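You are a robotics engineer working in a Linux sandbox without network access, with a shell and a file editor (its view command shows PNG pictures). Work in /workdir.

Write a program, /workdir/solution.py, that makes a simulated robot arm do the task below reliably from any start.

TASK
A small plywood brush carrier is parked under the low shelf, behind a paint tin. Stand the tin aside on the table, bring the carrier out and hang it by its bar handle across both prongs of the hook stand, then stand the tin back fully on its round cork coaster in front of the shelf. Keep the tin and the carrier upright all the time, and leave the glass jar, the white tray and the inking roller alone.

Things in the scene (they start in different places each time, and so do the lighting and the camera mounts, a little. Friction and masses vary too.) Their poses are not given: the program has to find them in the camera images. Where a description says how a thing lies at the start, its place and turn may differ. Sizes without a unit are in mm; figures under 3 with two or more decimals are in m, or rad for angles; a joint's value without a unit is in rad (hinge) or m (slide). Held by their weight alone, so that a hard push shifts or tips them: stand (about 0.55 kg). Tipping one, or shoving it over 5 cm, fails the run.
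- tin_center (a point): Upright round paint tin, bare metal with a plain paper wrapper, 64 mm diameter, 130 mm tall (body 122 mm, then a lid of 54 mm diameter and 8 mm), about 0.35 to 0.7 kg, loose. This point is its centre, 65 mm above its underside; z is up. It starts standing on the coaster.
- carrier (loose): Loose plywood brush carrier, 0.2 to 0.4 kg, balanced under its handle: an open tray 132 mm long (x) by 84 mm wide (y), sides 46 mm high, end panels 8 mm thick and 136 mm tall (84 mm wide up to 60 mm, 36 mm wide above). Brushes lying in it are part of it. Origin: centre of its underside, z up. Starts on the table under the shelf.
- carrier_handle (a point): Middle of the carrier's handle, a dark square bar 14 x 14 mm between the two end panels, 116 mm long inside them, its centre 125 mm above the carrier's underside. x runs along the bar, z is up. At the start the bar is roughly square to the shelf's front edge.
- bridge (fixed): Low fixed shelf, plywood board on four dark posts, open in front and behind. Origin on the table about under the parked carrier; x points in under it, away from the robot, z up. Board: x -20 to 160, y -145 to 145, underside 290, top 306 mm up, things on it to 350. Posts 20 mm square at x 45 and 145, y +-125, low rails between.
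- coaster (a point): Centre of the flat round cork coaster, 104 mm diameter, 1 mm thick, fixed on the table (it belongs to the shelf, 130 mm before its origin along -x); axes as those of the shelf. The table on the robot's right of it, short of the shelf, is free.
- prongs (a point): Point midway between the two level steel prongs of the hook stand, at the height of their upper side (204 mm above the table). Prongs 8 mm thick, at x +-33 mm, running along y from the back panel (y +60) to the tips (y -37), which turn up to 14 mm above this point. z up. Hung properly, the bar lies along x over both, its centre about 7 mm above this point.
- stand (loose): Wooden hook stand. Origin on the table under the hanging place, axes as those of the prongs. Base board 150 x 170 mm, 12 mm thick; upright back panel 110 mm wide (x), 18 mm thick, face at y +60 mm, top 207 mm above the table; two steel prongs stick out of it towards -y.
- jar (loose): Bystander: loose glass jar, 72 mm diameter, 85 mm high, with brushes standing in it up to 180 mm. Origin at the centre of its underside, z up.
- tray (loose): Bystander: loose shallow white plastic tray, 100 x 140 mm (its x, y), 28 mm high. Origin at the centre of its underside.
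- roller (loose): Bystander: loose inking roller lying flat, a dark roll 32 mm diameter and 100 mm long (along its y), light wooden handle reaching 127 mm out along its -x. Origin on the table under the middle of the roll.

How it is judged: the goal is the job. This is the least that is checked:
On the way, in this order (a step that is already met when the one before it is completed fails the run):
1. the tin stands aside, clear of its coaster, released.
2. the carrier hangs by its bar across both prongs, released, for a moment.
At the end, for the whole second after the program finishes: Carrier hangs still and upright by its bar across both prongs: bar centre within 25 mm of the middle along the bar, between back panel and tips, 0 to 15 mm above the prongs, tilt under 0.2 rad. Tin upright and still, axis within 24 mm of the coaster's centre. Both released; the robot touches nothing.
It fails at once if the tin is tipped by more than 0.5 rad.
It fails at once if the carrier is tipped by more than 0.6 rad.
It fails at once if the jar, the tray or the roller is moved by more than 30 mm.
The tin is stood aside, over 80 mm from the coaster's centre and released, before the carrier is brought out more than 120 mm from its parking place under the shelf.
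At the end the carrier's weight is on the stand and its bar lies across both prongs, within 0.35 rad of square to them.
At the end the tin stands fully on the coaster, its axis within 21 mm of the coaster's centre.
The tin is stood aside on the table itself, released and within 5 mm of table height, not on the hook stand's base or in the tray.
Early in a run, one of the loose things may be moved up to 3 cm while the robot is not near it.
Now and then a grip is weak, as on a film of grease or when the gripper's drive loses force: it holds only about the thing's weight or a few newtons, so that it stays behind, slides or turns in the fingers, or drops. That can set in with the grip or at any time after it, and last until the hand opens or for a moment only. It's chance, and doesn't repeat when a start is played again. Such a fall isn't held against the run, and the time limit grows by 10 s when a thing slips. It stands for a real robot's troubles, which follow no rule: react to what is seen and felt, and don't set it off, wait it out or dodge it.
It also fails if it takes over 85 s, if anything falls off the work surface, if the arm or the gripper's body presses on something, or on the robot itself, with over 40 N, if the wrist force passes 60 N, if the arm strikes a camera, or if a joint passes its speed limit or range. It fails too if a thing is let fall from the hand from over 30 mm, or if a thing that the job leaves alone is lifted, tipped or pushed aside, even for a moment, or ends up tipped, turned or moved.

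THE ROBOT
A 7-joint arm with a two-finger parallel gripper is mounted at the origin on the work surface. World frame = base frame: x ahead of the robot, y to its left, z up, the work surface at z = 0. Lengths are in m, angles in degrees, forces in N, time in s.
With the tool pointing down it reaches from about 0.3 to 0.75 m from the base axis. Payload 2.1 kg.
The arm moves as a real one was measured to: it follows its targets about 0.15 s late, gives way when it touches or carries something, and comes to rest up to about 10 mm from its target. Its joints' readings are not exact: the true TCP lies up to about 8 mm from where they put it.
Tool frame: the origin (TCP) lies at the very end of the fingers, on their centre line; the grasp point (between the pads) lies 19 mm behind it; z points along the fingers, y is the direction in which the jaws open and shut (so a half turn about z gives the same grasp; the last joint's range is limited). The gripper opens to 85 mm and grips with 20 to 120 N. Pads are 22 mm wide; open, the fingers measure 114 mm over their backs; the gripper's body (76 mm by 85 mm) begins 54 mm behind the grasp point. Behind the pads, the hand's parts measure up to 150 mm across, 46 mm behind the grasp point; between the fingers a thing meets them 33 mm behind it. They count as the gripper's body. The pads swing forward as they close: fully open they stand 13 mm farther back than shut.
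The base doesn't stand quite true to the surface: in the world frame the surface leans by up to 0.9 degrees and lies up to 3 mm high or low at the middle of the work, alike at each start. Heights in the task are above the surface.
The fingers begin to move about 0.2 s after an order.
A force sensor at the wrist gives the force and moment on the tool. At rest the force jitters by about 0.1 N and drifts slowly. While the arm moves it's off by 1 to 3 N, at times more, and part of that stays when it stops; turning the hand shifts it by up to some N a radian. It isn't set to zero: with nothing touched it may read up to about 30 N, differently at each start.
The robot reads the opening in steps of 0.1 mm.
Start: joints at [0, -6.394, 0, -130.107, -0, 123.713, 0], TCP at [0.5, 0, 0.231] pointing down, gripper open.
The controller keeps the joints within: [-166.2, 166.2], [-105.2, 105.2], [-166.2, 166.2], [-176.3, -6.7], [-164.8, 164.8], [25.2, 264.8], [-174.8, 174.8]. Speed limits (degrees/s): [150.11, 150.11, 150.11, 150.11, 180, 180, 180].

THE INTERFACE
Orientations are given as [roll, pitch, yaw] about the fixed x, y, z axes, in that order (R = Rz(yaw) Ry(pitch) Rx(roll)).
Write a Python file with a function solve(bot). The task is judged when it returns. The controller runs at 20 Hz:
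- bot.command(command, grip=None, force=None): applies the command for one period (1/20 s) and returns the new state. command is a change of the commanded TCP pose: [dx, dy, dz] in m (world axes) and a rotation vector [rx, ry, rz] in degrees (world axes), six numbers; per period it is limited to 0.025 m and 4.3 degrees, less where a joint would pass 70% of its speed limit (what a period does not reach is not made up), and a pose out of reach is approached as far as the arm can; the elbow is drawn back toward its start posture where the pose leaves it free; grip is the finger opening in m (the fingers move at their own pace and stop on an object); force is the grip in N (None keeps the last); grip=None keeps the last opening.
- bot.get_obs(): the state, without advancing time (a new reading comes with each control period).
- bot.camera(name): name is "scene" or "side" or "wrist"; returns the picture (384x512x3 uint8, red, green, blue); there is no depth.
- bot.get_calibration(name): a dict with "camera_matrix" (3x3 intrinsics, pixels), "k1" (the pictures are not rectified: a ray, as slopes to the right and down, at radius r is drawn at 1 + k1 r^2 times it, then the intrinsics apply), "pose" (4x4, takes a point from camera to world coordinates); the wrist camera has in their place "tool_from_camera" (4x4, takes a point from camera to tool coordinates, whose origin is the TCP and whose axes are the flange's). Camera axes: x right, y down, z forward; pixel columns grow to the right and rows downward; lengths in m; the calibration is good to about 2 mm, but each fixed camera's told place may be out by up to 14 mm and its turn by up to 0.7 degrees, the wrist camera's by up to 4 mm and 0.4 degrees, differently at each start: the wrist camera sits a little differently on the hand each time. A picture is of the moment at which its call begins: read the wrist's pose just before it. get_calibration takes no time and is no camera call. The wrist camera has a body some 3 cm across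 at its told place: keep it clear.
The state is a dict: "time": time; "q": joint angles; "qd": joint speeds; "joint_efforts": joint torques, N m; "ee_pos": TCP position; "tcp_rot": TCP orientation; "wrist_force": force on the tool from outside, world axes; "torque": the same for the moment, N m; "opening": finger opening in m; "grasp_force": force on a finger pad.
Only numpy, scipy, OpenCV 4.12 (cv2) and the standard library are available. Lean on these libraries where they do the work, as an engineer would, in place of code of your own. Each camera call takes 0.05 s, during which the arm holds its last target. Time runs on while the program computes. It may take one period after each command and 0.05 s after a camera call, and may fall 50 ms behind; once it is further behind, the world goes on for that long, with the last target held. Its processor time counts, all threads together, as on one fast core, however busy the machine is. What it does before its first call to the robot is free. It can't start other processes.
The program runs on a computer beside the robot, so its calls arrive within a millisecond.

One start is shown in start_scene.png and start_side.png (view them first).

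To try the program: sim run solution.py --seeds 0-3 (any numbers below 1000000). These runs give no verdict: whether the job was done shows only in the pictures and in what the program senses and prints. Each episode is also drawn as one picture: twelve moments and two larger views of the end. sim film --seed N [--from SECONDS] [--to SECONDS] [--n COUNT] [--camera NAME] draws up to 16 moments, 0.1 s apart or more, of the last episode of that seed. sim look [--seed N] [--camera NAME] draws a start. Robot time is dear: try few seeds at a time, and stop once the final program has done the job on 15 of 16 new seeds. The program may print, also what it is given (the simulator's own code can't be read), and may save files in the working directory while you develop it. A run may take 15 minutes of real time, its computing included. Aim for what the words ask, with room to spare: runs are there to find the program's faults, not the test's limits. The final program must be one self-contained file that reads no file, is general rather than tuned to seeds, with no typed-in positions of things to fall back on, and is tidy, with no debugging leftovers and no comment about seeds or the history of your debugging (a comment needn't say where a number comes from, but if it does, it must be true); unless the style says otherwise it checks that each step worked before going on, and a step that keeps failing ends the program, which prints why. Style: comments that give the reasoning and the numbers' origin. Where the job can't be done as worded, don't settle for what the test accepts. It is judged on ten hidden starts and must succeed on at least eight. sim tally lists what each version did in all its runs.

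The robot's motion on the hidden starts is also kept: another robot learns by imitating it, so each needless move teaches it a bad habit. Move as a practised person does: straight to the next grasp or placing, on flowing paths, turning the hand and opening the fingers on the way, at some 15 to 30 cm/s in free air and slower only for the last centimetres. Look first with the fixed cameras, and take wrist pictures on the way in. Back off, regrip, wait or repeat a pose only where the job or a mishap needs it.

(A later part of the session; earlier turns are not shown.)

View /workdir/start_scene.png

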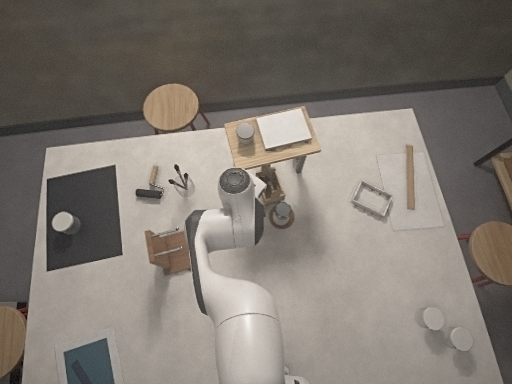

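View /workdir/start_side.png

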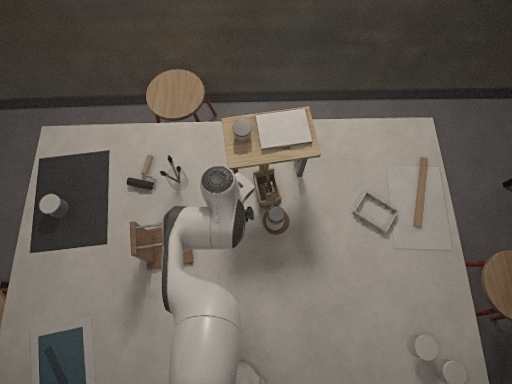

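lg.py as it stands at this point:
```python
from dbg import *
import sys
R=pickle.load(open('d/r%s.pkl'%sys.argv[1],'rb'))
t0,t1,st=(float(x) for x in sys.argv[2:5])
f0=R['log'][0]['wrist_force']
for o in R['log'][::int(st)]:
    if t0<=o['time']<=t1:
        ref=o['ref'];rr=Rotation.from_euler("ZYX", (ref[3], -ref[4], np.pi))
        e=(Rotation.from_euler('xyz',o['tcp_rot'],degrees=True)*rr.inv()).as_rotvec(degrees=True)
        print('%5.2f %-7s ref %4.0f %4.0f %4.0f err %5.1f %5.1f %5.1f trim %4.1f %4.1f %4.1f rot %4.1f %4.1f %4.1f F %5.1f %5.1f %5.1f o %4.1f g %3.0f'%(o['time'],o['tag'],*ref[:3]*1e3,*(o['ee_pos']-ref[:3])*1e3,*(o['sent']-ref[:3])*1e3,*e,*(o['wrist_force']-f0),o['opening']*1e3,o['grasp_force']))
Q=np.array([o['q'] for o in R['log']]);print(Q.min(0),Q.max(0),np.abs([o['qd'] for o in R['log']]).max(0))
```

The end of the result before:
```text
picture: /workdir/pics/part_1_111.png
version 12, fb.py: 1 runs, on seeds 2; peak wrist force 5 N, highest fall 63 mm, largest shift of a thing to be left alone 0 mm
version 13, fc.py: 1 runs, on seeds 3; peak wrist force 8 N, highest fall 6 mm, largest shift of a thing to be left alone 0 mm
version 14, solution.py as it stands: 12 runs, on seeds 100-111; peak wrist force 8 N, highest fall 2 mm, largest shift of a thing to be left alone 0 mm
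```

```bash
cd /workdir && cat solution.py wrap.py > dev.py; sim run dev.py --seeds 111; cat fits.py
```

```text
seed 111: ran (26.17 s, 0.38 s of it while the program computed)
  peaks (forces smoothed over 0.04 s; joint_speed as a share of its limit): {'wrist_N': 6.44, 'joint_speed': 0.63}
  printed:
    tin off 1.0; hang True [  9.  -5. 211.] yaw -4 r 0.511
    Mishap at 19.2 s: the grip on the tin went slack
    tin off 1.9; Done: the bar was seen at (9, -5, 211) mm on the stand, the tin 2 mm from the coaster's centre.
    rec 1201170 q4min -174.8 q3 77 q5 50 qdmax 106
    slide max 1.7 share min 0.89
seed 111 drawn, picture: /workdir/pics/film_53_111.png
1 run
from dbg import *
import sys,solution as vis
R=pickle.load(open('d/r%s.pkl'%sys.argv[1],'rb'))
t0,t1=(float(x) for x in sys.argv[2:4]);ims=[]
for p in R['pics']:
    t=p['obs']['time']
    if p['name']!='wrist' or not t0<=t<=t1: continue
    print('%5.2f'%t,' | '.join('%s %s %.2f %d'%(n[:3],' '.join('%.0f'%x for x in np.r_[r[0][:3]*1e3,r[0][3:5]/DEG]),r[1],r[2]) for n,r,_ in p.get('fits',[])),*[m[2:] for m in R['msg'] if 0<m[0]-t<.12])
    v=View(p['im'],p['c'],toolm(p['obs']),p['obs']['opening'])
    im=draw(p['im'],v,[(getattr(vis,n),r[0]) for n,r,_ in p.get('fits',[]) if r[1]>.3],1)
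    cv2.putText(im,'%.2f'%t,(10,25),0,.7,(0,0,255),2);ims.append(im)
ix=np.unique(np.linspace(0,len(ims)-1,20).round().astype(int));ims=[ims[i] for i in ix]
while len(ims)%4: ims.append(0*ims[0])
cv2.imwrite('d/a.png',np.vstack([np.hstack(ims[r:r+4]) for r in range(0,len(ims),4)]))
```

```bash
cd /workdir && python3 fits.py 1201170 11 17.5; python3 lg.py 1201170 11 18 3
```

View /workdir/d/a.png

View /workdir/pics/part_1_111.png

```text
11.22 CAR 498 -26 70 5 -1 0.90 31 | STA 431 282 6 21 -0 0.00 0 ('in 0.7 0.99',)
11.47 CAR 494 22 81 7 -1 0.83 34 | STA 431 283 6 21 0 0.00 0 | STA 401 310 5 22 0 0.89 5 ('in 0.7 0.91',)
11.72 CAR 490 69 92 10 -1 0.81 26 | STA 402 309 5 21 -0 0.86 9 ('in 0.9 0.90',)
11.97 CAR 480 116 101 12 -0 0.85 30 | STA 402 308 5 21 -0 0.89 12 ('in 0.8 0.93',)
12.22 CAR 463 164 107 13 0 0.80 31 | STA 403 312 1 21 0 0.82 16 ('in 1.2 0.89',)
12.47 CAR 446 201 114 13 0 0.81 30 | STA 403 311 -0 21 0 0.68 26 ('in 1.0 0.89',)
12.72 STA 405 311 -1 21 1 0.63 27 | STA 405 312 -2 21 1 0.65 26
12.97 STA 409 313 -3 20 0 0.48 28 | STA 417 322 3 20 0 0.51 30
13.22 STA 401 302 7 21 -0 0.50 25 | STA 416 316 3 20 0 0.51 31
14.38 CAR 414 304 85 12 -0 0.27 16 | CAR 421 316 84 16 3 0.44 20
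14.62 CAR 412 306 85 13 0 0.35 17 | CAR 419 311 84 17 1 0.45 18
16.43 COA 450 -209 2 0 -0 1.00 10
16.68 COA 450 -209 2 0 -0 1.00 6
16.93 TIN 421 -337 8 0 -0 0.86 5 | COA 451 -209 3 0 0 1.00 10
17.18 TIN 424 -343 2 0 -0 0.89 38 | COA 452 -209 3 0 0 1.00 12
17.43 TIN 425 -343 3 0 -0 0.88 61 | COA 452 -209 5 0 0 1.00 8
11.12         ref  507  -21  189 err   2.4 -24.2  -6.1 trim -5.1 -12.4  9.0 rot -0.8 -0.7 -0.4 F  -0.0  -0.1  -2.8 o 12.6 g  68
11.32         ref  505   17  198 err   2.5 -22.8  -5.8 trim -5.4 -12.3  7.9 rot -0.5 -0.9 -0.4 F   0.2   0.3  -2.8 o 12.6 g  68
11.47         ref  503   47  205 err   2.0 -24.1  -6.8 trim -5.7 -9.7  7.9 rot -0.5 -0.6 -0.6 F   1.1  -0.3  -2.3 o 12.6 g  68
11.68         ref  500   85  215 err   2.6 -24.7  -7.1 trim -5.4 -14.5  6.3 rot -0.5 -0.3 -0.8 F   0.8  -0.1  -2.7 o 12.6 g  68
11.88         ref  489  123  221 err   8.0 -23.5  -5.7 trim -5.0 -14.2  6.1 rot -0.5 -0.0 -0.3 F   0.8  -0.4  -2.8 o 12.6 g  68
12.07         ref  476  160  227 err  10.8 -21.4  -5.9 trim -4.7 -14.0  6.2 rot -0.4  0.3  0.1 F   1.2   0.2  -2.7 o 12.6 g  68
12.22         ref  466  186  231 err  10.1 -20.1  -6.3 trim -5.1 -12.5  7.0 rot -0.3  0.5  0.3 F   0.0   0.9  -2.6 o 12.6 g  68
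12.43         ref  457  210  235 err   5.3 -12.7  -4.0 trim -2.7 -17.1  6.8 rot -0.5  0.5  0.2 F   0.2   0.4  -2.6 o 12.6 g  68
12.62         ref  451  230  235 err   2.2 -15.4  -0.4 trim -1.6 -17.0  7.0 rot -0.8  0.2 -0.6 F   0.2   0.5  -2.6 o 12.6 g  68
12.82         ref  444  249  234 err   2.6 -15.9   0.3 trim -0.5 -15.0  7.0 rot -0.7  0.1 -0.4 F  -0.1  -0.3  -2.4 o 12.6 g  68
12.97         ref  438  264  234 err   3.2 -15.0  -0.1 trim  0.2 -12.0  7.0 rot -0.4  0.4 -0.0 F   0.4  -0.8  -3.1 o 12.6 g  68
13.18         ref  432  285  233 err   1.4 -12.2   0.6 trim  2.4 -14.7  7.4 rot -0.0  0.6  0.2 F   0.4   0.4  -2.1 o 12.6 g  68
13.38         ref  427  305  231 err   1.3 -10.9   1.9 trim  3.7 -15.0  7.3 rot -0.0  0.5  0.1 F  -0.4   0.4  -2.3 o 12.6 g  68
13.53         ref  426  310  227 err   0.0  -4.2   5.1 trim  4.8 -15.8  7.0 rot -0.1  0.4 -0.0 F  -0.3   1.2  -2.7 o 12.6 g  68
13.68         ref  425  310  220 err  -1.2  -0.8   7.7 trim  5.4 -16.2  6.9 rot -0.4  0.4 -0.3 F  -0.2   0.5  -1.9 o 12.6 g  68
13.82         ref  425  310  213 err  -0.3  -4.8   6.4 trim  5.7 -15.2  7.7 rot -1.0  0.8 -1.1 F   0.4   0.1  -3.1 o 12.6 g  68
13.97         ref  425  310  205 err   1.9  -4.3  10.6 trim  5.4 -13.1  8.7 rot -0.9  0.5 -1.2 F  -1.8  -1.7   3.8 o 12.6 g  72
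14.12         ref  425  310  205 err   4.2  -2.2  10.3 trim  5.4 -13.1  8.7 rot -0.4 -0.4 -1.0 F  -2.5  -1.2   5.7 o 12.6 g  73
14.28         ref  425  310  205 err   5.8  -3.2   9.7 trim  5.4 -13.1  8.7 rot -0.5 -0.8 -1.2 F  -0.4  -2.1   2.5 o 25.9 g   1
14.47         ref  425  310  209 err   5.4  -3.3   3.9 trim  3.5 -11.8  5.7 rot -0.5 -0.7 -1.3 F  -0.2  -1.7   3.1 o 36.0 g   1
14.62         ref  425  310  229 err   5.6  -3.2 -15.4 trim  1.7 -10.6  7.3 rot -0.5 -0.7 -1.4 F  -0.1  -0.6  -0.2 o 36.0 g   0
14.82         ref  426  304  248 err   6.5   8.0 -10.2 trim -0.8 -10.6  1.3 rot  1.3 -1.7 -0.8 F   1.0   0.5   1.2 o 36.0 g   0
14.97         ref  432  278  247 err   0.4  31.0   3.7 trim -3.2 -12.7 -1.3 rot  1.4 -1.4  0.6 F   0.5   1.7   1.7 o 36.0 g   0
15.12         ref  441  240  244 err  -4.5  39.1   3.1 trim -4.9 -15.5 -2.0 rot  0.7 -0.7  1.1 F  -0.2   2.0   1.3 o 36.0 g   0
15.28         ref  449  202  241 err  -5.6  29.1  -0.9 trim -6.6 -14.6 -0.6 rot -0.5  0.2  0.4 F  -0.3  -1.1  -0.5 o 36.0 g   0
15.43         ref  457  164  239 err  -8.1  27.5   1.7 trim -8.0 -11.1  0.6 rot -0.7  0.2  0.4 F  -0.2  -0.1   0.7 o 36.0 g   0
15.57         ref  466  126  236 err -13.2  32.4   5.0 trim -7.9 -9.0  0.3 rot -0.7  0.0  1.0 F  -1.6   0.0   2.0 o 36.0 g   0
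15.72         ref  474   88  233 err -16.8  35.6   6.5 trim -6.0 -8.6 -0.6 rot -0.6 -0.1  1.3 F   0.0   0.7   1.8 o 36.0 g   0
15.88         ref  482   50  230 err -16.8  35.4   6.7 trim -4.0 -8.6 -1.6 rot -0.5 -0.0  1.5 F   0.5   0.8   1.6 o 36.0 g   0
16.02         ref  491   12  228 err -17.4  34.8   4.6 trim -2.1 -8.2 -2.3 rot -0.3  0.2  1.7 F   0.6   1.0   0.3 o 36.0 g   0
16.18         ref  499  -26  225 err -16.9  36.3   3.7 trim  0.0 -8.0 -2.3 rot  0.0  0.3  2.0 F   0.2  -0.2   1.6 o 36.0 g   0
16.32         ref  508  -64  222 err -14.9  37.8   4.3 trim  1.5 -8.5 -2.4 rot  0.3  0.4  2.2 F   0.4  -0.0   1.2 o 36.0 g   0
16.52         ref  516 -114  218 err -10.2  36.0   5.3 trim  3.0 -11.6 -2.9 rot  0.6  0.5  2.3 F   0.5  -0.3   2.3 o 36.0 g   0
16.68         ref  509 -149  211 err   2.4  35.1   7.7 trim  1.8 -17.2 -4.4 rot  0.9  0.6  3.4 F   0.5   0.3   2.1 o 36.0 g   0
16.88         ref  492 -197  199 err  12.1  35.8   7.0 trim  4.8 -13.2 -2.1 rot  1.4  0.6  5.0 F   0.4   0.5  -0.6 o 63.8 g   0
17.07         ref  475 -245  186 err  12.5  35.7   7.9 trim  5.7 -15.6 -0.6 rot  1.6  0.3  5.1 F  -0.5   0.5   1.0 o 85.0 g   0
17.27         ref  458 -292  174 err  13.2  35.1  11.4 trim  6.3 -18.5 -0.3 rot  1.7  0.0  4.6 F  -1.0  -1.6  -0.9 o 85.0 g   0
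17.43         ref  446 -327  164 err  14.0  35.2  13.6 trim  5.5 -24.1 -2.1 rot  1.9 -0.1  4.5 F   0.5  -0.8   0.0 o 85.0 g   0
17.62         ref  437 -352  154 err   7.7  15.2   9.5 trim  7.7 -20.1 -0.9 rot  1.9 -0.3  2.2 F  -0.4  -1.2   0.3 o 85.0 g   0
17.82         ref  437 -353  141 err   4.4  -2.4  10.4 trim  7.0 -19.9 -0.7 rot  1.9 -0.6  0.2 F   0.2  -0.8   1.0 o 85.0 g   0
[ -52.9455  -32.998    -6.1318 -174.8335  -49.82    123.7049   -2.9169] [   0.0009   25.545    77.0312 -130.1282    1.5764  235.6993   42.0756] [ 48.4001  53.6634  41.8503  61.0383  88.2711 105.7003  40.7064]
```

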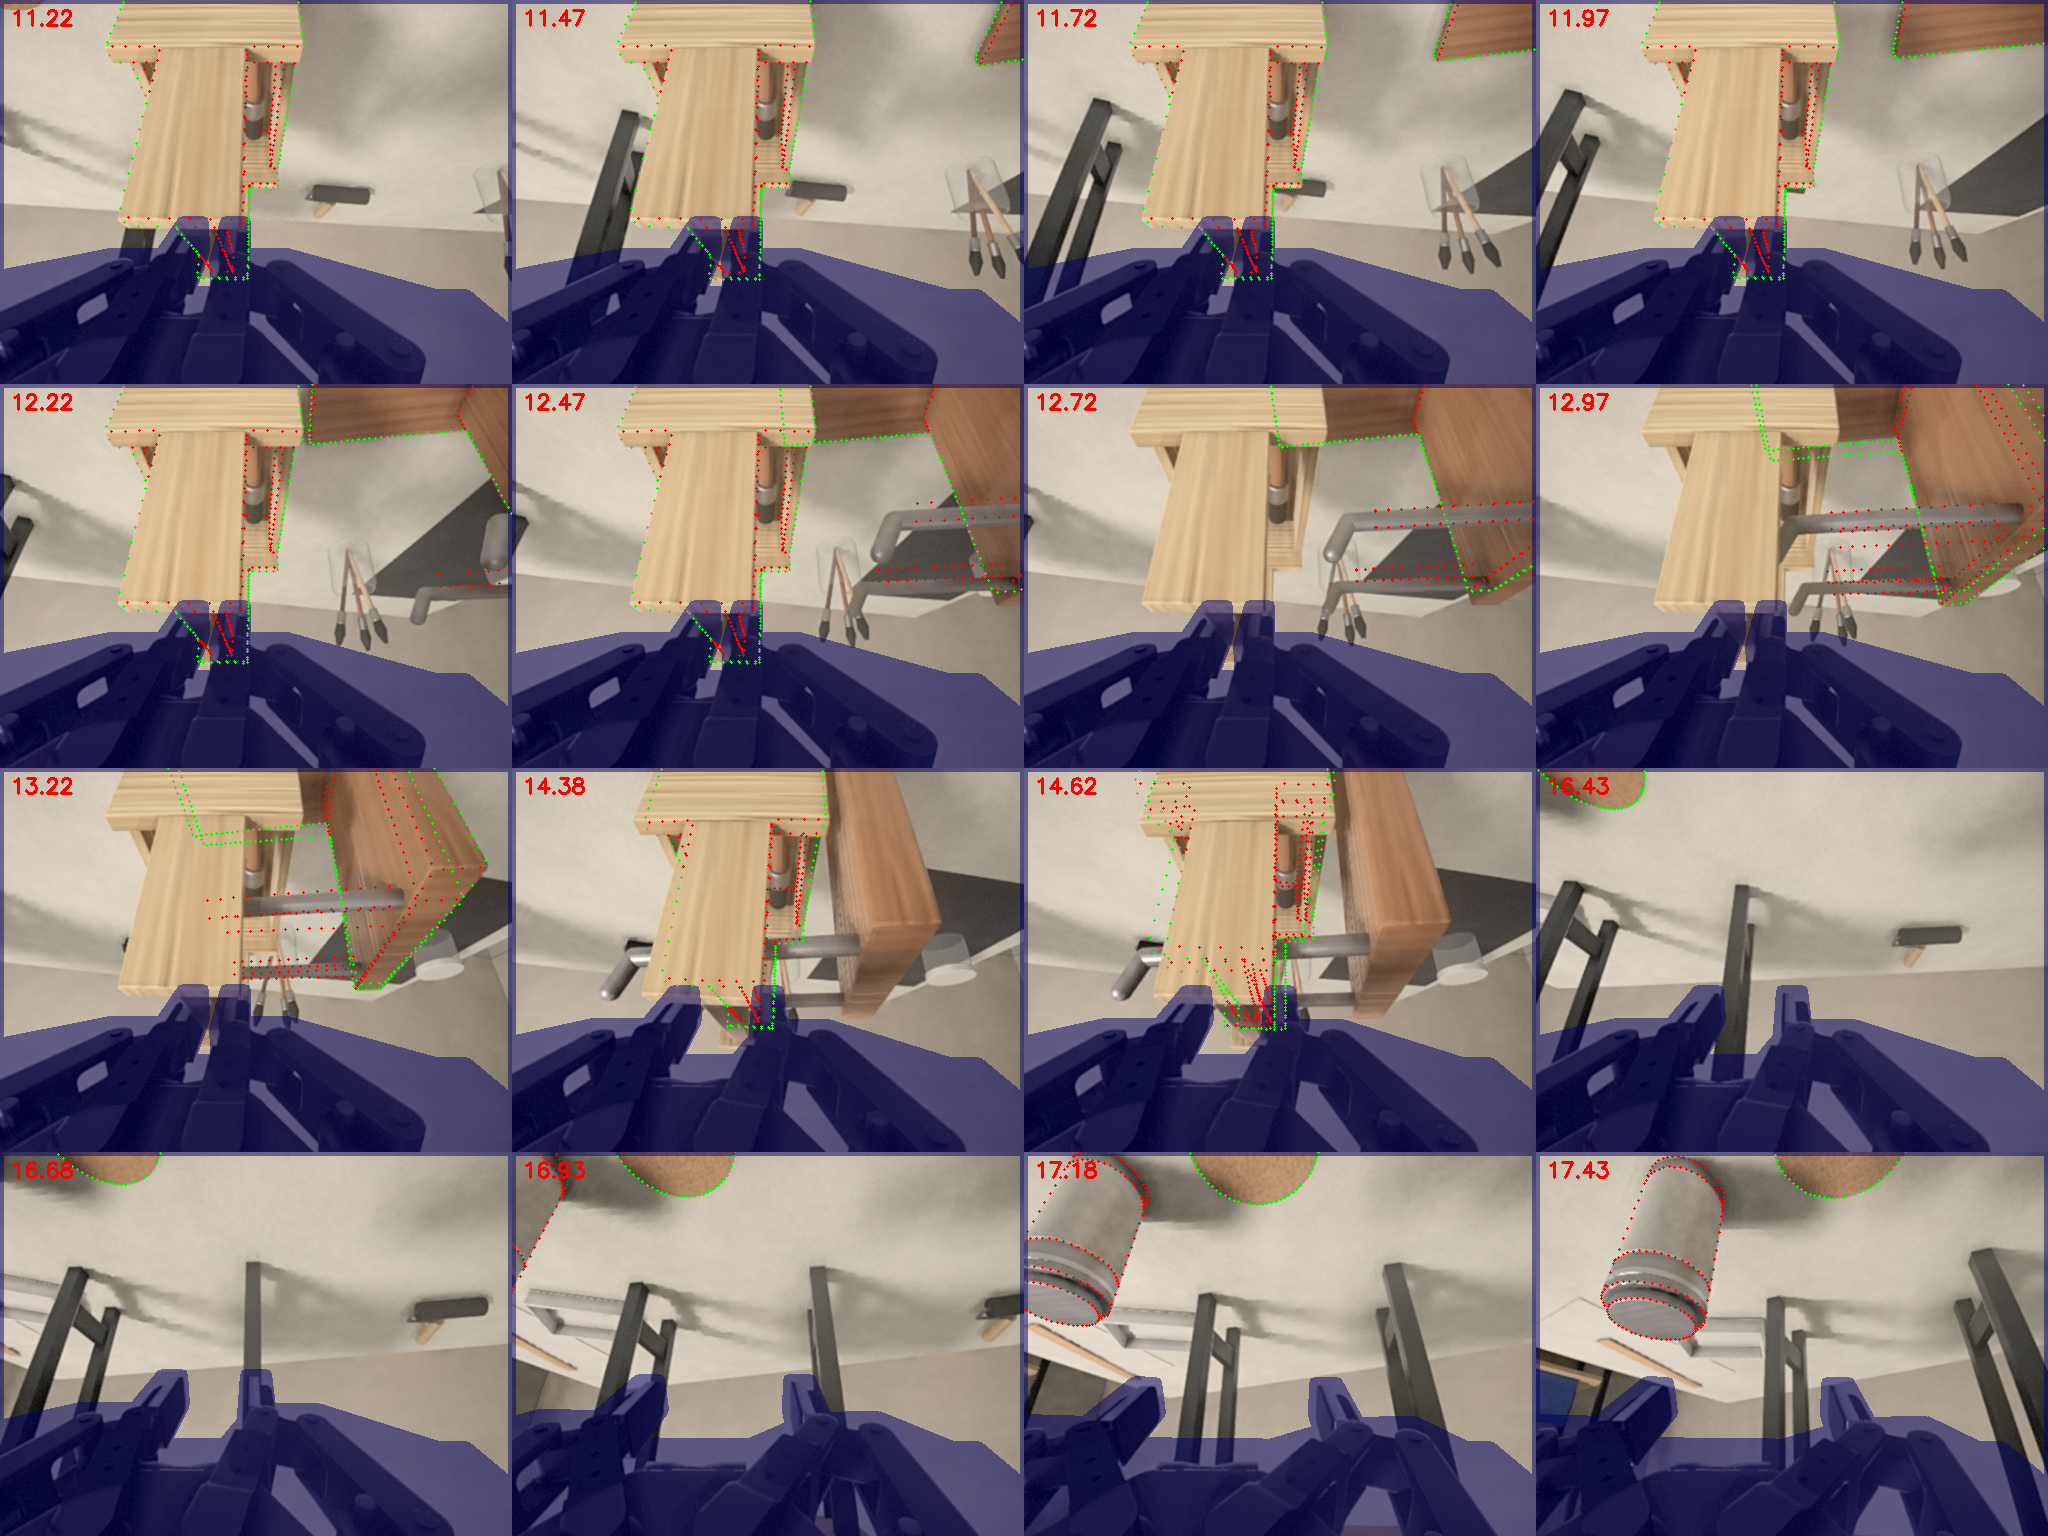

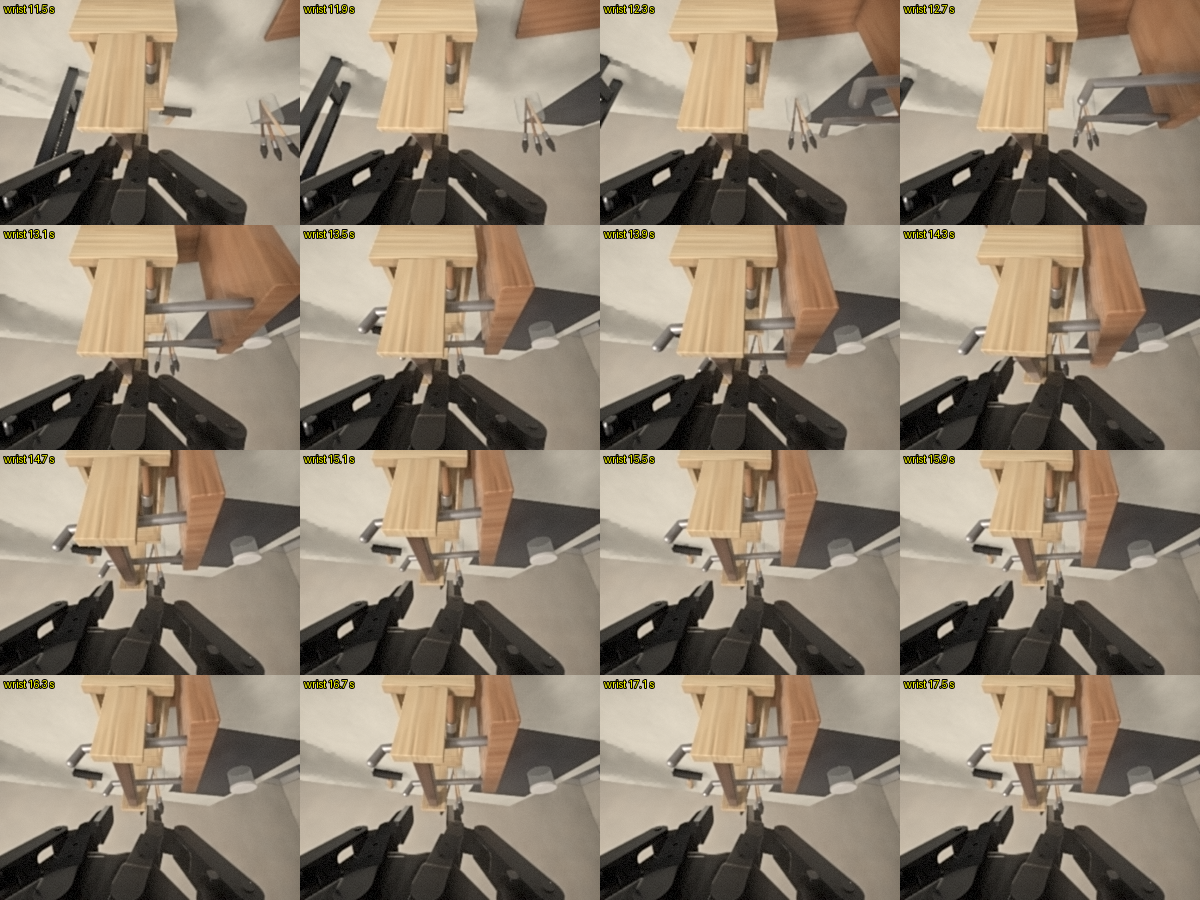

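```bash
cd /workdir && cat dbg.py; ls -lt d/r*.pkl | head -20; cat > t9.py <<'E'
from dbg import *
import sys,glob,os,solution as S
for f in sorted(glob.glob('d/r*.pkl'),key=os.path.getmtime):
    R=pickle.load(open(f,'rb'))
    L=R['log']
    rel=[i for i in range(1,len(L)) if L[i-1]['opening']<.016 and L[i]['opening']>=.016 and L[i]['ee_pos'][2]>.18]
    if not rel: continue
    o=L[rel[-1]-1]; t=o['time']
    st=[(p['obs']['time'],r) for p in R['pics'] for n,r,_ in p.get('fits',[]) if n=='STAND' and p['name']=='wrist' and p['obs']['time']<t and r[1]>=.55 and r[2]>=5]
    if not st: continue
    print(f,'t %.1f touch z-202 %.1f'%(t,o['ee_pos'][2]*1e3-202),' | '.join('%.0f %.0f %.0f %.2f'%(*(r[0][:3]*1e3),r[1]) for _,r in st[-6:]))
E
python3 t9.py
```

```text
from solution import *
import pickle,time
np.set_printoptions(precision=4,suppress=True,linewidth=160)
def toolm(o):
    m=np.eye(4);m[:3,:3]=Rotation.from_euler('xyz',o['tcp_rot'],degrees=True).as_matrix();m[:3,3]=o['ee_pos'];return m
def draw(img,view,items,z=2):
    im=img[:,:,::-1].copy(); im[view.free==0]//=2; im[view.free==0,0]+=50
    im=cv2.resize(im,None,fx=z,fy=z,interpolation=cv2.INTER_CUBIC)
    for m,pose in items:
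        p,uv,n,o=view.edges(m,pose)
        for a,b,c in zip(uv,n,o):
            q=(a+.5)*z-.5
            if abs(q).max()>5000: continue
            cv2.circle(im,tuple(int(v) for v in np.round(q)),1,(0,255,0) if c else (0,0,255),-1)
    return im
-rw-r--r-- 1 agent agent 35779676 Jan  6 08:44 d/r1201170.pkl
-rw-r--r-- 1 agent agent 41164387 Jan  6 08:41 d/r1191785.pkl
-rw-r--r-- 1 agent agent 41120417 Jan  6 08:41 d/r1190120.pkl
-rw-r--r-- 1 agent agent 36344994 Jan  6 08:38 d/r1165804.pkl
-rw-r--r-- 1 agent agent 33977461 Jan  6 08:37 d/r1181184.pkl
-rw-r--r-- 1 agent agent 35158172 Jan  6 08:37 d/r1167885.pkl
-rw-r--r-- 1 agent agent 33973011 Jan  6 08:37 d/r1203518.pkl
-rw-r--r-- 1 agent agent 32183166 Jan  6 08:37 d/r1186505.pkl
-rw-r--r-- 1 agent agent 35173834 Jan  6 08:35 d/r1212099.pkl
-rw-r--r-- 1 agent agent 35764336 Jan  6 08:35 d/r1197258.pkl
-rw-r--r-- 1 agent agent 48213703 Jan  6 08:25 d/r1167458.pkl
-rw-r--r-- 1 agent agent 41046211 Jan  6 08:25 d/r1200163.pkl
-rw-r--r-- 1 agent agent 42227643 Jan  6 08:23 d/r1194550.pkl
d/r1194550.pkl t 13.7 touch z-202 8.2 442 334 3 0.65 | 431 321 6 0.67 | 432 319 7 0.60 | 430 313 8 0.67 | 429 313 11 0.64 | 427 310 11 0.63
d/r1200163.pkl t 13.9 touch z-202 13.3 387 295 15 0.76 | 388 295 12 0.68 | 387 296 14 0.80 | 386 293 14 0.74 | 388 295 12 0.70 | 389 297 11 0.76
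d/r1167458.pkl t 19.6 touch z-202 12.9 413 324 11 0.69 | 412 322 13 0.72 | 413 322 11 0.63 | 412 322 12 0.70 | 412 322 12 0.68 | 410 321 13 0.70
d/r1197258.pkl t 13.2 touch z-202 14.2 397 347 8 0.95 | 385 331 13 0.91 | 385 329 13 0.76 | 384 330 13 0.77 | 385 328 13 0.74 | 385 326 14 0.71
d/r1212099.pkl t 16.1 touch z-202 16.0 587 302 1 1.00 | 587 300 1 0.98 | 578 293 9 0.91 | 578 290 11 0.75 | 574 295 12 0.77 | 575 292 12 0.80
d/r1186505.pkl t 13.3 touch z-202 13.2 487 288 9 0.86 | 484 285 12 0.88 | 482 281 13 0.77 | 482 278 14 0.77 | 482 277 14 0.85 | 483 279 12 0.80
d/r1203518.pkl t 14.1 touch z-202 18.9 436 406 7 0.84 | 437 404 6 0.90 | 432 399 12 0.91 | 432 398 12 0.73 | 431 393 15 0.72 | 431 391 17 0.87
d/r1167885.pkl t 14.4 touch z-202 15.6 389 333 9 0.79 | 390 332 8 0.78 | 389 330 10 0.77 | 388 329 11 0.68 | 388 328 11 0.69 | 390 326 11 0.77
d/r1181184.pkl t 14.2 touch z-202 13.7 439 367 8 0.98 | 439 366 7 0.87 | 436 363 11 0.89 | 435 363 10 0.79 | 433 358 13 0.83 | 433 355 13 0.76
d/r1165804.pkl t 15.7 touch z-202 17.5 486 318 4 0.74 | 484 315 5 0.72 | 503 321 7 0.71 | 499 318 12 0.68 | 496 312 15 0.77 | 496 311 15 0.84
d/r1190120.pkl t 18.7 touch z-202 18.7 513 382 11 0.75 | 514 384 9 0.68 | 511 379 13 0.65 | 507 376 16 0.71 | 507 375 15 0.77 | 508 374 14 0.80
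d/r1191785.pkl t 18.3 touch z-202 14.7 530 278 7 0.92 | 527 274 9 0.88 | 522 266 13 0.83 | 522 261 16 0.85 | 522 262 15 0.75 | 521 265 12 0.77
d/r1201170.pkl t 14.2 touch z-202 13.4 402 309 5 0.86 | 402 308 5 0.89 | 403 312 1 0.82 | 403 311 -0 0.68 | 405 311 -1 0.63 | 405 312 -2 0.65
```

```bash
cd /workdir && cat > t10.py <<'E'
from dbg import *
import sys,glob,os,solution as S
def mk(p): return View(p['im'],p['c'],toolm(p['obs']),p['obs']['opening'])
def load():
    out=[]
    for f in sorted(glob.glob('d/r*.pkl'),key=os.path.getmtime):
        R=pickle.load(open(f,'rb')); L=R['log']
        rel=[i for i in range(1,len(L)) if L[i-1]['opening']<.016 and L[i]['opening']>=.016 and L[i]['ee_pos'][2]>.18]
        if not rel: continue
        o=L[rel[-1]-1]; t=o['time']; seq=[]; seat=None; start=None; after=[]
        for p in R['pics']:
            if p['name']!='wrist': continue
            fs=p.get('fits',[]); tt=p['obs']['time']
            if t<tt<t+.9: after.append(p)
            if tt>t: continue
            for n,r,s in fs:
                if n=='CARRIER' and p['obs']['opening']<.016 and r[1]>.6: seat=np.linalg.inv(toolm(p['obs']))@matrix(r[0])
            if seat is not None and p['obs']['opening']<.016 and p['obs']['ee_pos'][2]>.13:
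                ss=[s for n,r,s in fs if n=='STAND']
                if ss and start is None: start=ss[0]
                if start is not None: seq.append((p,seat))
        if seq: out.append((f,o,start,seq,after))
    return out
if __name__=='__main__':
    D=load()
    def variant(name,fn):
        print(name)
        for f,o,start,seq,after in D:
            st=Thing('stand',STAND,start,5,(-.06,0,.06)); res=[];T=0
            for p,seat in seq[-9:]:
                v=mk(p)
                for part in CARRIER_BULK: v.hide(part,v.tool@seat)
                t=time.process_time(); ok=fn(st,v); T=max(T,time.process_time()-t)
                res.append('%3.0f'%(st.pose[2]*1e3-(o['ee_pos'][2]*1e3-202)) if ok else '  -')
            print(f,' '.join(res),'| hand in stand',(local(st.pose,o['ee_pos'])*1e3).round(),'yaw %.1f'%(st.pose[3]/DEG),'%.0f ms'%(T*1e3))
    variant('now',lambda s,v:s.sight(v))
    def ray(s,v):
        ok=s.sight(v)
        if not ok: return ok
        d=v.frame[:3,3]-s.pose[:3]; d/=d[2]
        fit=best_fit([refine(v,STAND,np.r_[s.pose[:3]+k*MM*d,s.pose[3],0,0],s.spread()) for k in(0,-9,9)],s.share,s.support)
        if fit: s.pose=fit.pose
        return ok
    variant('ray',ray)
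E
python3 t10.py
```

```text
now
d/r1194550.pkl  -3  -2  -1  -1  -3  -3  -3  -2  -1 | hand in stand [ 21.  -7. 203.] yaw 19.5 27 ms
d/r1200163.pkl  -6  -6  -4   2   2   1   2   1  -1 | hand in stand [ 14. -11. 203.] yaw 12.3 27 ms
d/r1167458.pkl  -2   4   3   2   0  -1  -2  -1  -5 | hand in stand [ 14. -10. 207.] yaw 9.9 28 ms
d/r1197258.pkl   -  -2  -2  -1  -2  -1 | hand in stand [ 17. -11. 203.] yaw 10.2 21 ms
d/r1212099.pkl -15 -15  -7  -5  -4  -4 | hand in stand [ 14.  -8. 206.] yaw 3.1 10 ms
d/r1186505.pkl  -4  -5  -1   0   1   1  -1 | hand in stand [ 17.  -8. 203.] yaw 13.6 23 ms
d/r1203518.pkl   - -12 -13  -7  -7  -4  -2 | hand in stand [ 15.  -8. 204.] yaw 19.1 22 ms
d/r1167885.pkl   -  -7  -7  -6  -5  -4  -5 | hand in stand [ 16.  -9. 207.] yaw 13.9 27 ms
d/r1181184.pkl   -  -6  -7  -3  -3  -1  -1 | hand in stand [ 17.  -8. 203.] yaw 18.0 22 ms
d/r1165804.pkl -12 -13 -14 -15 -14 -11  -6  -2  -2 | hand in stand [ 17.  -5. 204.] yaw 11.0 24 ms
d/r1190120.pkl -12 -14 -13 -14 -11  -6  -3  -3  -5 | hand in stand [ 18.  -8. 207.] yaw 13.4 28 ms
d/r1191785.pkl -10  -8  -6  -5  -4  -1   1  -0  -3 | hand in stand [ 19.  -9. 205.] yaw 20.8 26 ms
d/r1201170.pkl   -  -8  -8  -8 -12 -13 -15   -   - | hand in stand [ 17. -12. 218.] yaw 20.8 29 ms
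ray
d/r1194550.pkl  -2  11   4   1  -3  -3  -3  -2  -2 | hand in stand [ 20.  -7. 204.] yaw 19.4 55 ms
d/r1200163.pkl   1  15   3   2   2  -2  -2  -1  -1 | hand in stand [ 13. -12. 203.] yaw 12.0 54 ms
d/r1167458.pkl   2   4   3   2   1  -1  -0  -1 -11 | hand in stand [ 12. -11. 214.] yaw 9.6 57 ms
d/r1197258.pkl   -  -2  -2  -1  -1  -1 | hand in stand [ 17. -12. 203.] yaw 10.0 40 ms
d/r1212099.pkl -16 -25  -9   2   2  -2 | hand in stand [ 16.  -6. 204.] yaw 4.3 40 ms
d/r1186505.pkl   4  -6  -1  -8 -10  -1  -2 | hand in stand [ 16. -10. 204.] yaw 12.9 52 ms
d/r1203518.pkl   - -22 -23  -7  -7  -2  -2 | hand in stand [ 15.  -8. 203.] yaw 19.0 50 ms
d/r1167885.pkl   -  -0  -1  -1  -2  -4  -5 | hand in stand [ 16.  -9. 207.] yaw 14.1 56 ms
d/r1181184.pkl   - -15 -25  -9  -3   0  -0 | hand in stand [ 18.  -7. 202.] yaw 18.1 54 ms
d/r1165804.pkl -13 -15 -25 -17  -9  -1  -1  -2  -2 | hand in stand [ 17.  -5. 204.] yaw 11.1 53 ms
d/r1190120.pkl -18 -15  -7  -1  10  -2   0  -2  -5 | hand in stand [ 19.  -8. 207.] yaw 13.3 55 ms
d/r1191785.pkl  -1  -2  -1   8   2   1   1  -2  -3 | hand in stand [ 19.  -8. 205.] yaw 20.8 49 ms
d/r1201170.pkl   - -17  -8 -18   0   0  -0  -1  -1 | hand in stand [ 35.   1. 203.] yaw 22.7 55 ms
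```

```bash
cd /workdir && cat > t11.py <<'E'
from t10 import *
D=load()
V={}
def views(f,seq):
    if f not in V:
        V[f]=[]
        for p,seat in seq[-9:]:
            v=mk(p)
            for part in CARRIER_BULK: v.hide(part,v.tool@seat)
            V[f].append(v)
    return V[f]
def sight(self,view):
    level=np.r_[self.pose[:4],0,0]
    fits=[refine(view,self.model,level,self.spread())]
    if fits[0] and fits[0].share<(0.65 if self.seen else .8):
        fits.append(refine(view,self.model,search(view,self.model,level,self.shifts,4*MM,self.turns),self.spread()))
    fit=best_fit(fits,self.share,self.support)
    if fit: self.pose,self.seen=fit.pose,True
    return fit
def direction(s,v,mode):
    if mode=='o': c=s.pose[:3]
    else: c=point(s.pose,*mode)
    return unit(v.frame[:3,3]-c)
def A(mode,m=.04):
    def fn(s,v):
        fit=sight(s,v)
        if not fit: return fit
        g=search(v,STAND,np.r_[s.pose[:4],0,0],np.outer(np.arange(-36,37,3)*MM,direction(s,v,mode)),3*MM)
        if np.linalg.norm(g[:3]-s.pose[:3])>5*MM:
            b=best_fit([refine(v,STAND,g,s.spread())],fit.share+m,s.support)
            if b: s.pose=b.pose
        return fit
    return fn
def B(mode,ks=(-16,16),m=.06,lim=.85):
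    def fn(s,v):
        fit=sight(s,v)
        if not fit or fit.share>lim: return fit
        d=direction(s,v,mode)
        b=best_fit([refine(v,STAND,np.r_[s.pose[:3]+k*MM*d,s.pose[3],0,0],s.spread()) for k in ks],fit.share+m,s.support)
        if b: s.pose=b.pose
        return fit
    return fn
def variant(name,fn,show=False):
    E=[];T=0
    for f,o,start,seq,after in D:
      vs=views(f,seq)
      for k in (-12,-6,0,8,20):
        s0=start.copy(); d=vs[0].frame[:3,3]-s0[:3]; s0[:3]+=k*MM*d/d[2]
        st=Thing('stand',STAND,s0,5,(-.06,0,.06)); res=[]
        for v in vs:
            t=time.process_time(); ok=fn(st,v); T=max(T,time.process_time()-t)
            res.append(st.pose[2]*1e3-(o['ee_pos'][2]*1e3-202))
        E.append(res[-4:])
        if show and (k==0 or abs(res[-1])>7): print(f,k,np.round(res),(local(st.pose,o['ee_pos'])*1e3).round())
    E=np.array(E); print(name,'bad(>7) by frame',(abs(E+2)>7).sum(0),'of',len(E),'mean',E.mean(0).round(1),'%.0f ms'%(T*1e3))
if __name__=='__main__':
    variant('now',sight)
    for mode in ('o',(.075,.06,.012),(.055,.06,.08)):
        variant('A%s'%(mode,),A(mode)); variant('B%s'%(mode,),B(mode))
E
python3 t11.py
```

```text
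now bad(>7) by frame [27 26 21 17] of 65 mean [-4.2 -4.1 -3.5 -3.2] 38 ms
Ao bad(>7) by frame [14 10  5  4] of 65 mean [-3.7 -3.4 -2.4 -2.6] 44 ms
Bo bad(>7) by frame [13  7  7  3] of 65 mean [-1.4 -0.5 -0.6 -1.6] 57 ms
A(0.075, 0.06, 0.012) bad(>7) by frame [10  4  4  4] of 65 mean [-3.4 -2.1 -1.9 -2.6] 44 ms
B(0.075, 0.06, 0.012) bad(>7) by frame [10  6  5  4] of 65 mean [-3.2 -2.3 -2.3 -2.7] 55 ms
A(0.055, 0.06, 0.08) bad(>7) by frame [16  5  3  2] of 65 mean [-2.9 -1.6 -1.6 -2.4] 42 ms
B(0.055, 0.06, 0.08) bad(>7) by frame [10  7  4  3] of 65 mean [-3.6 -1.9 -1.8 -2.5] 56 ms
```

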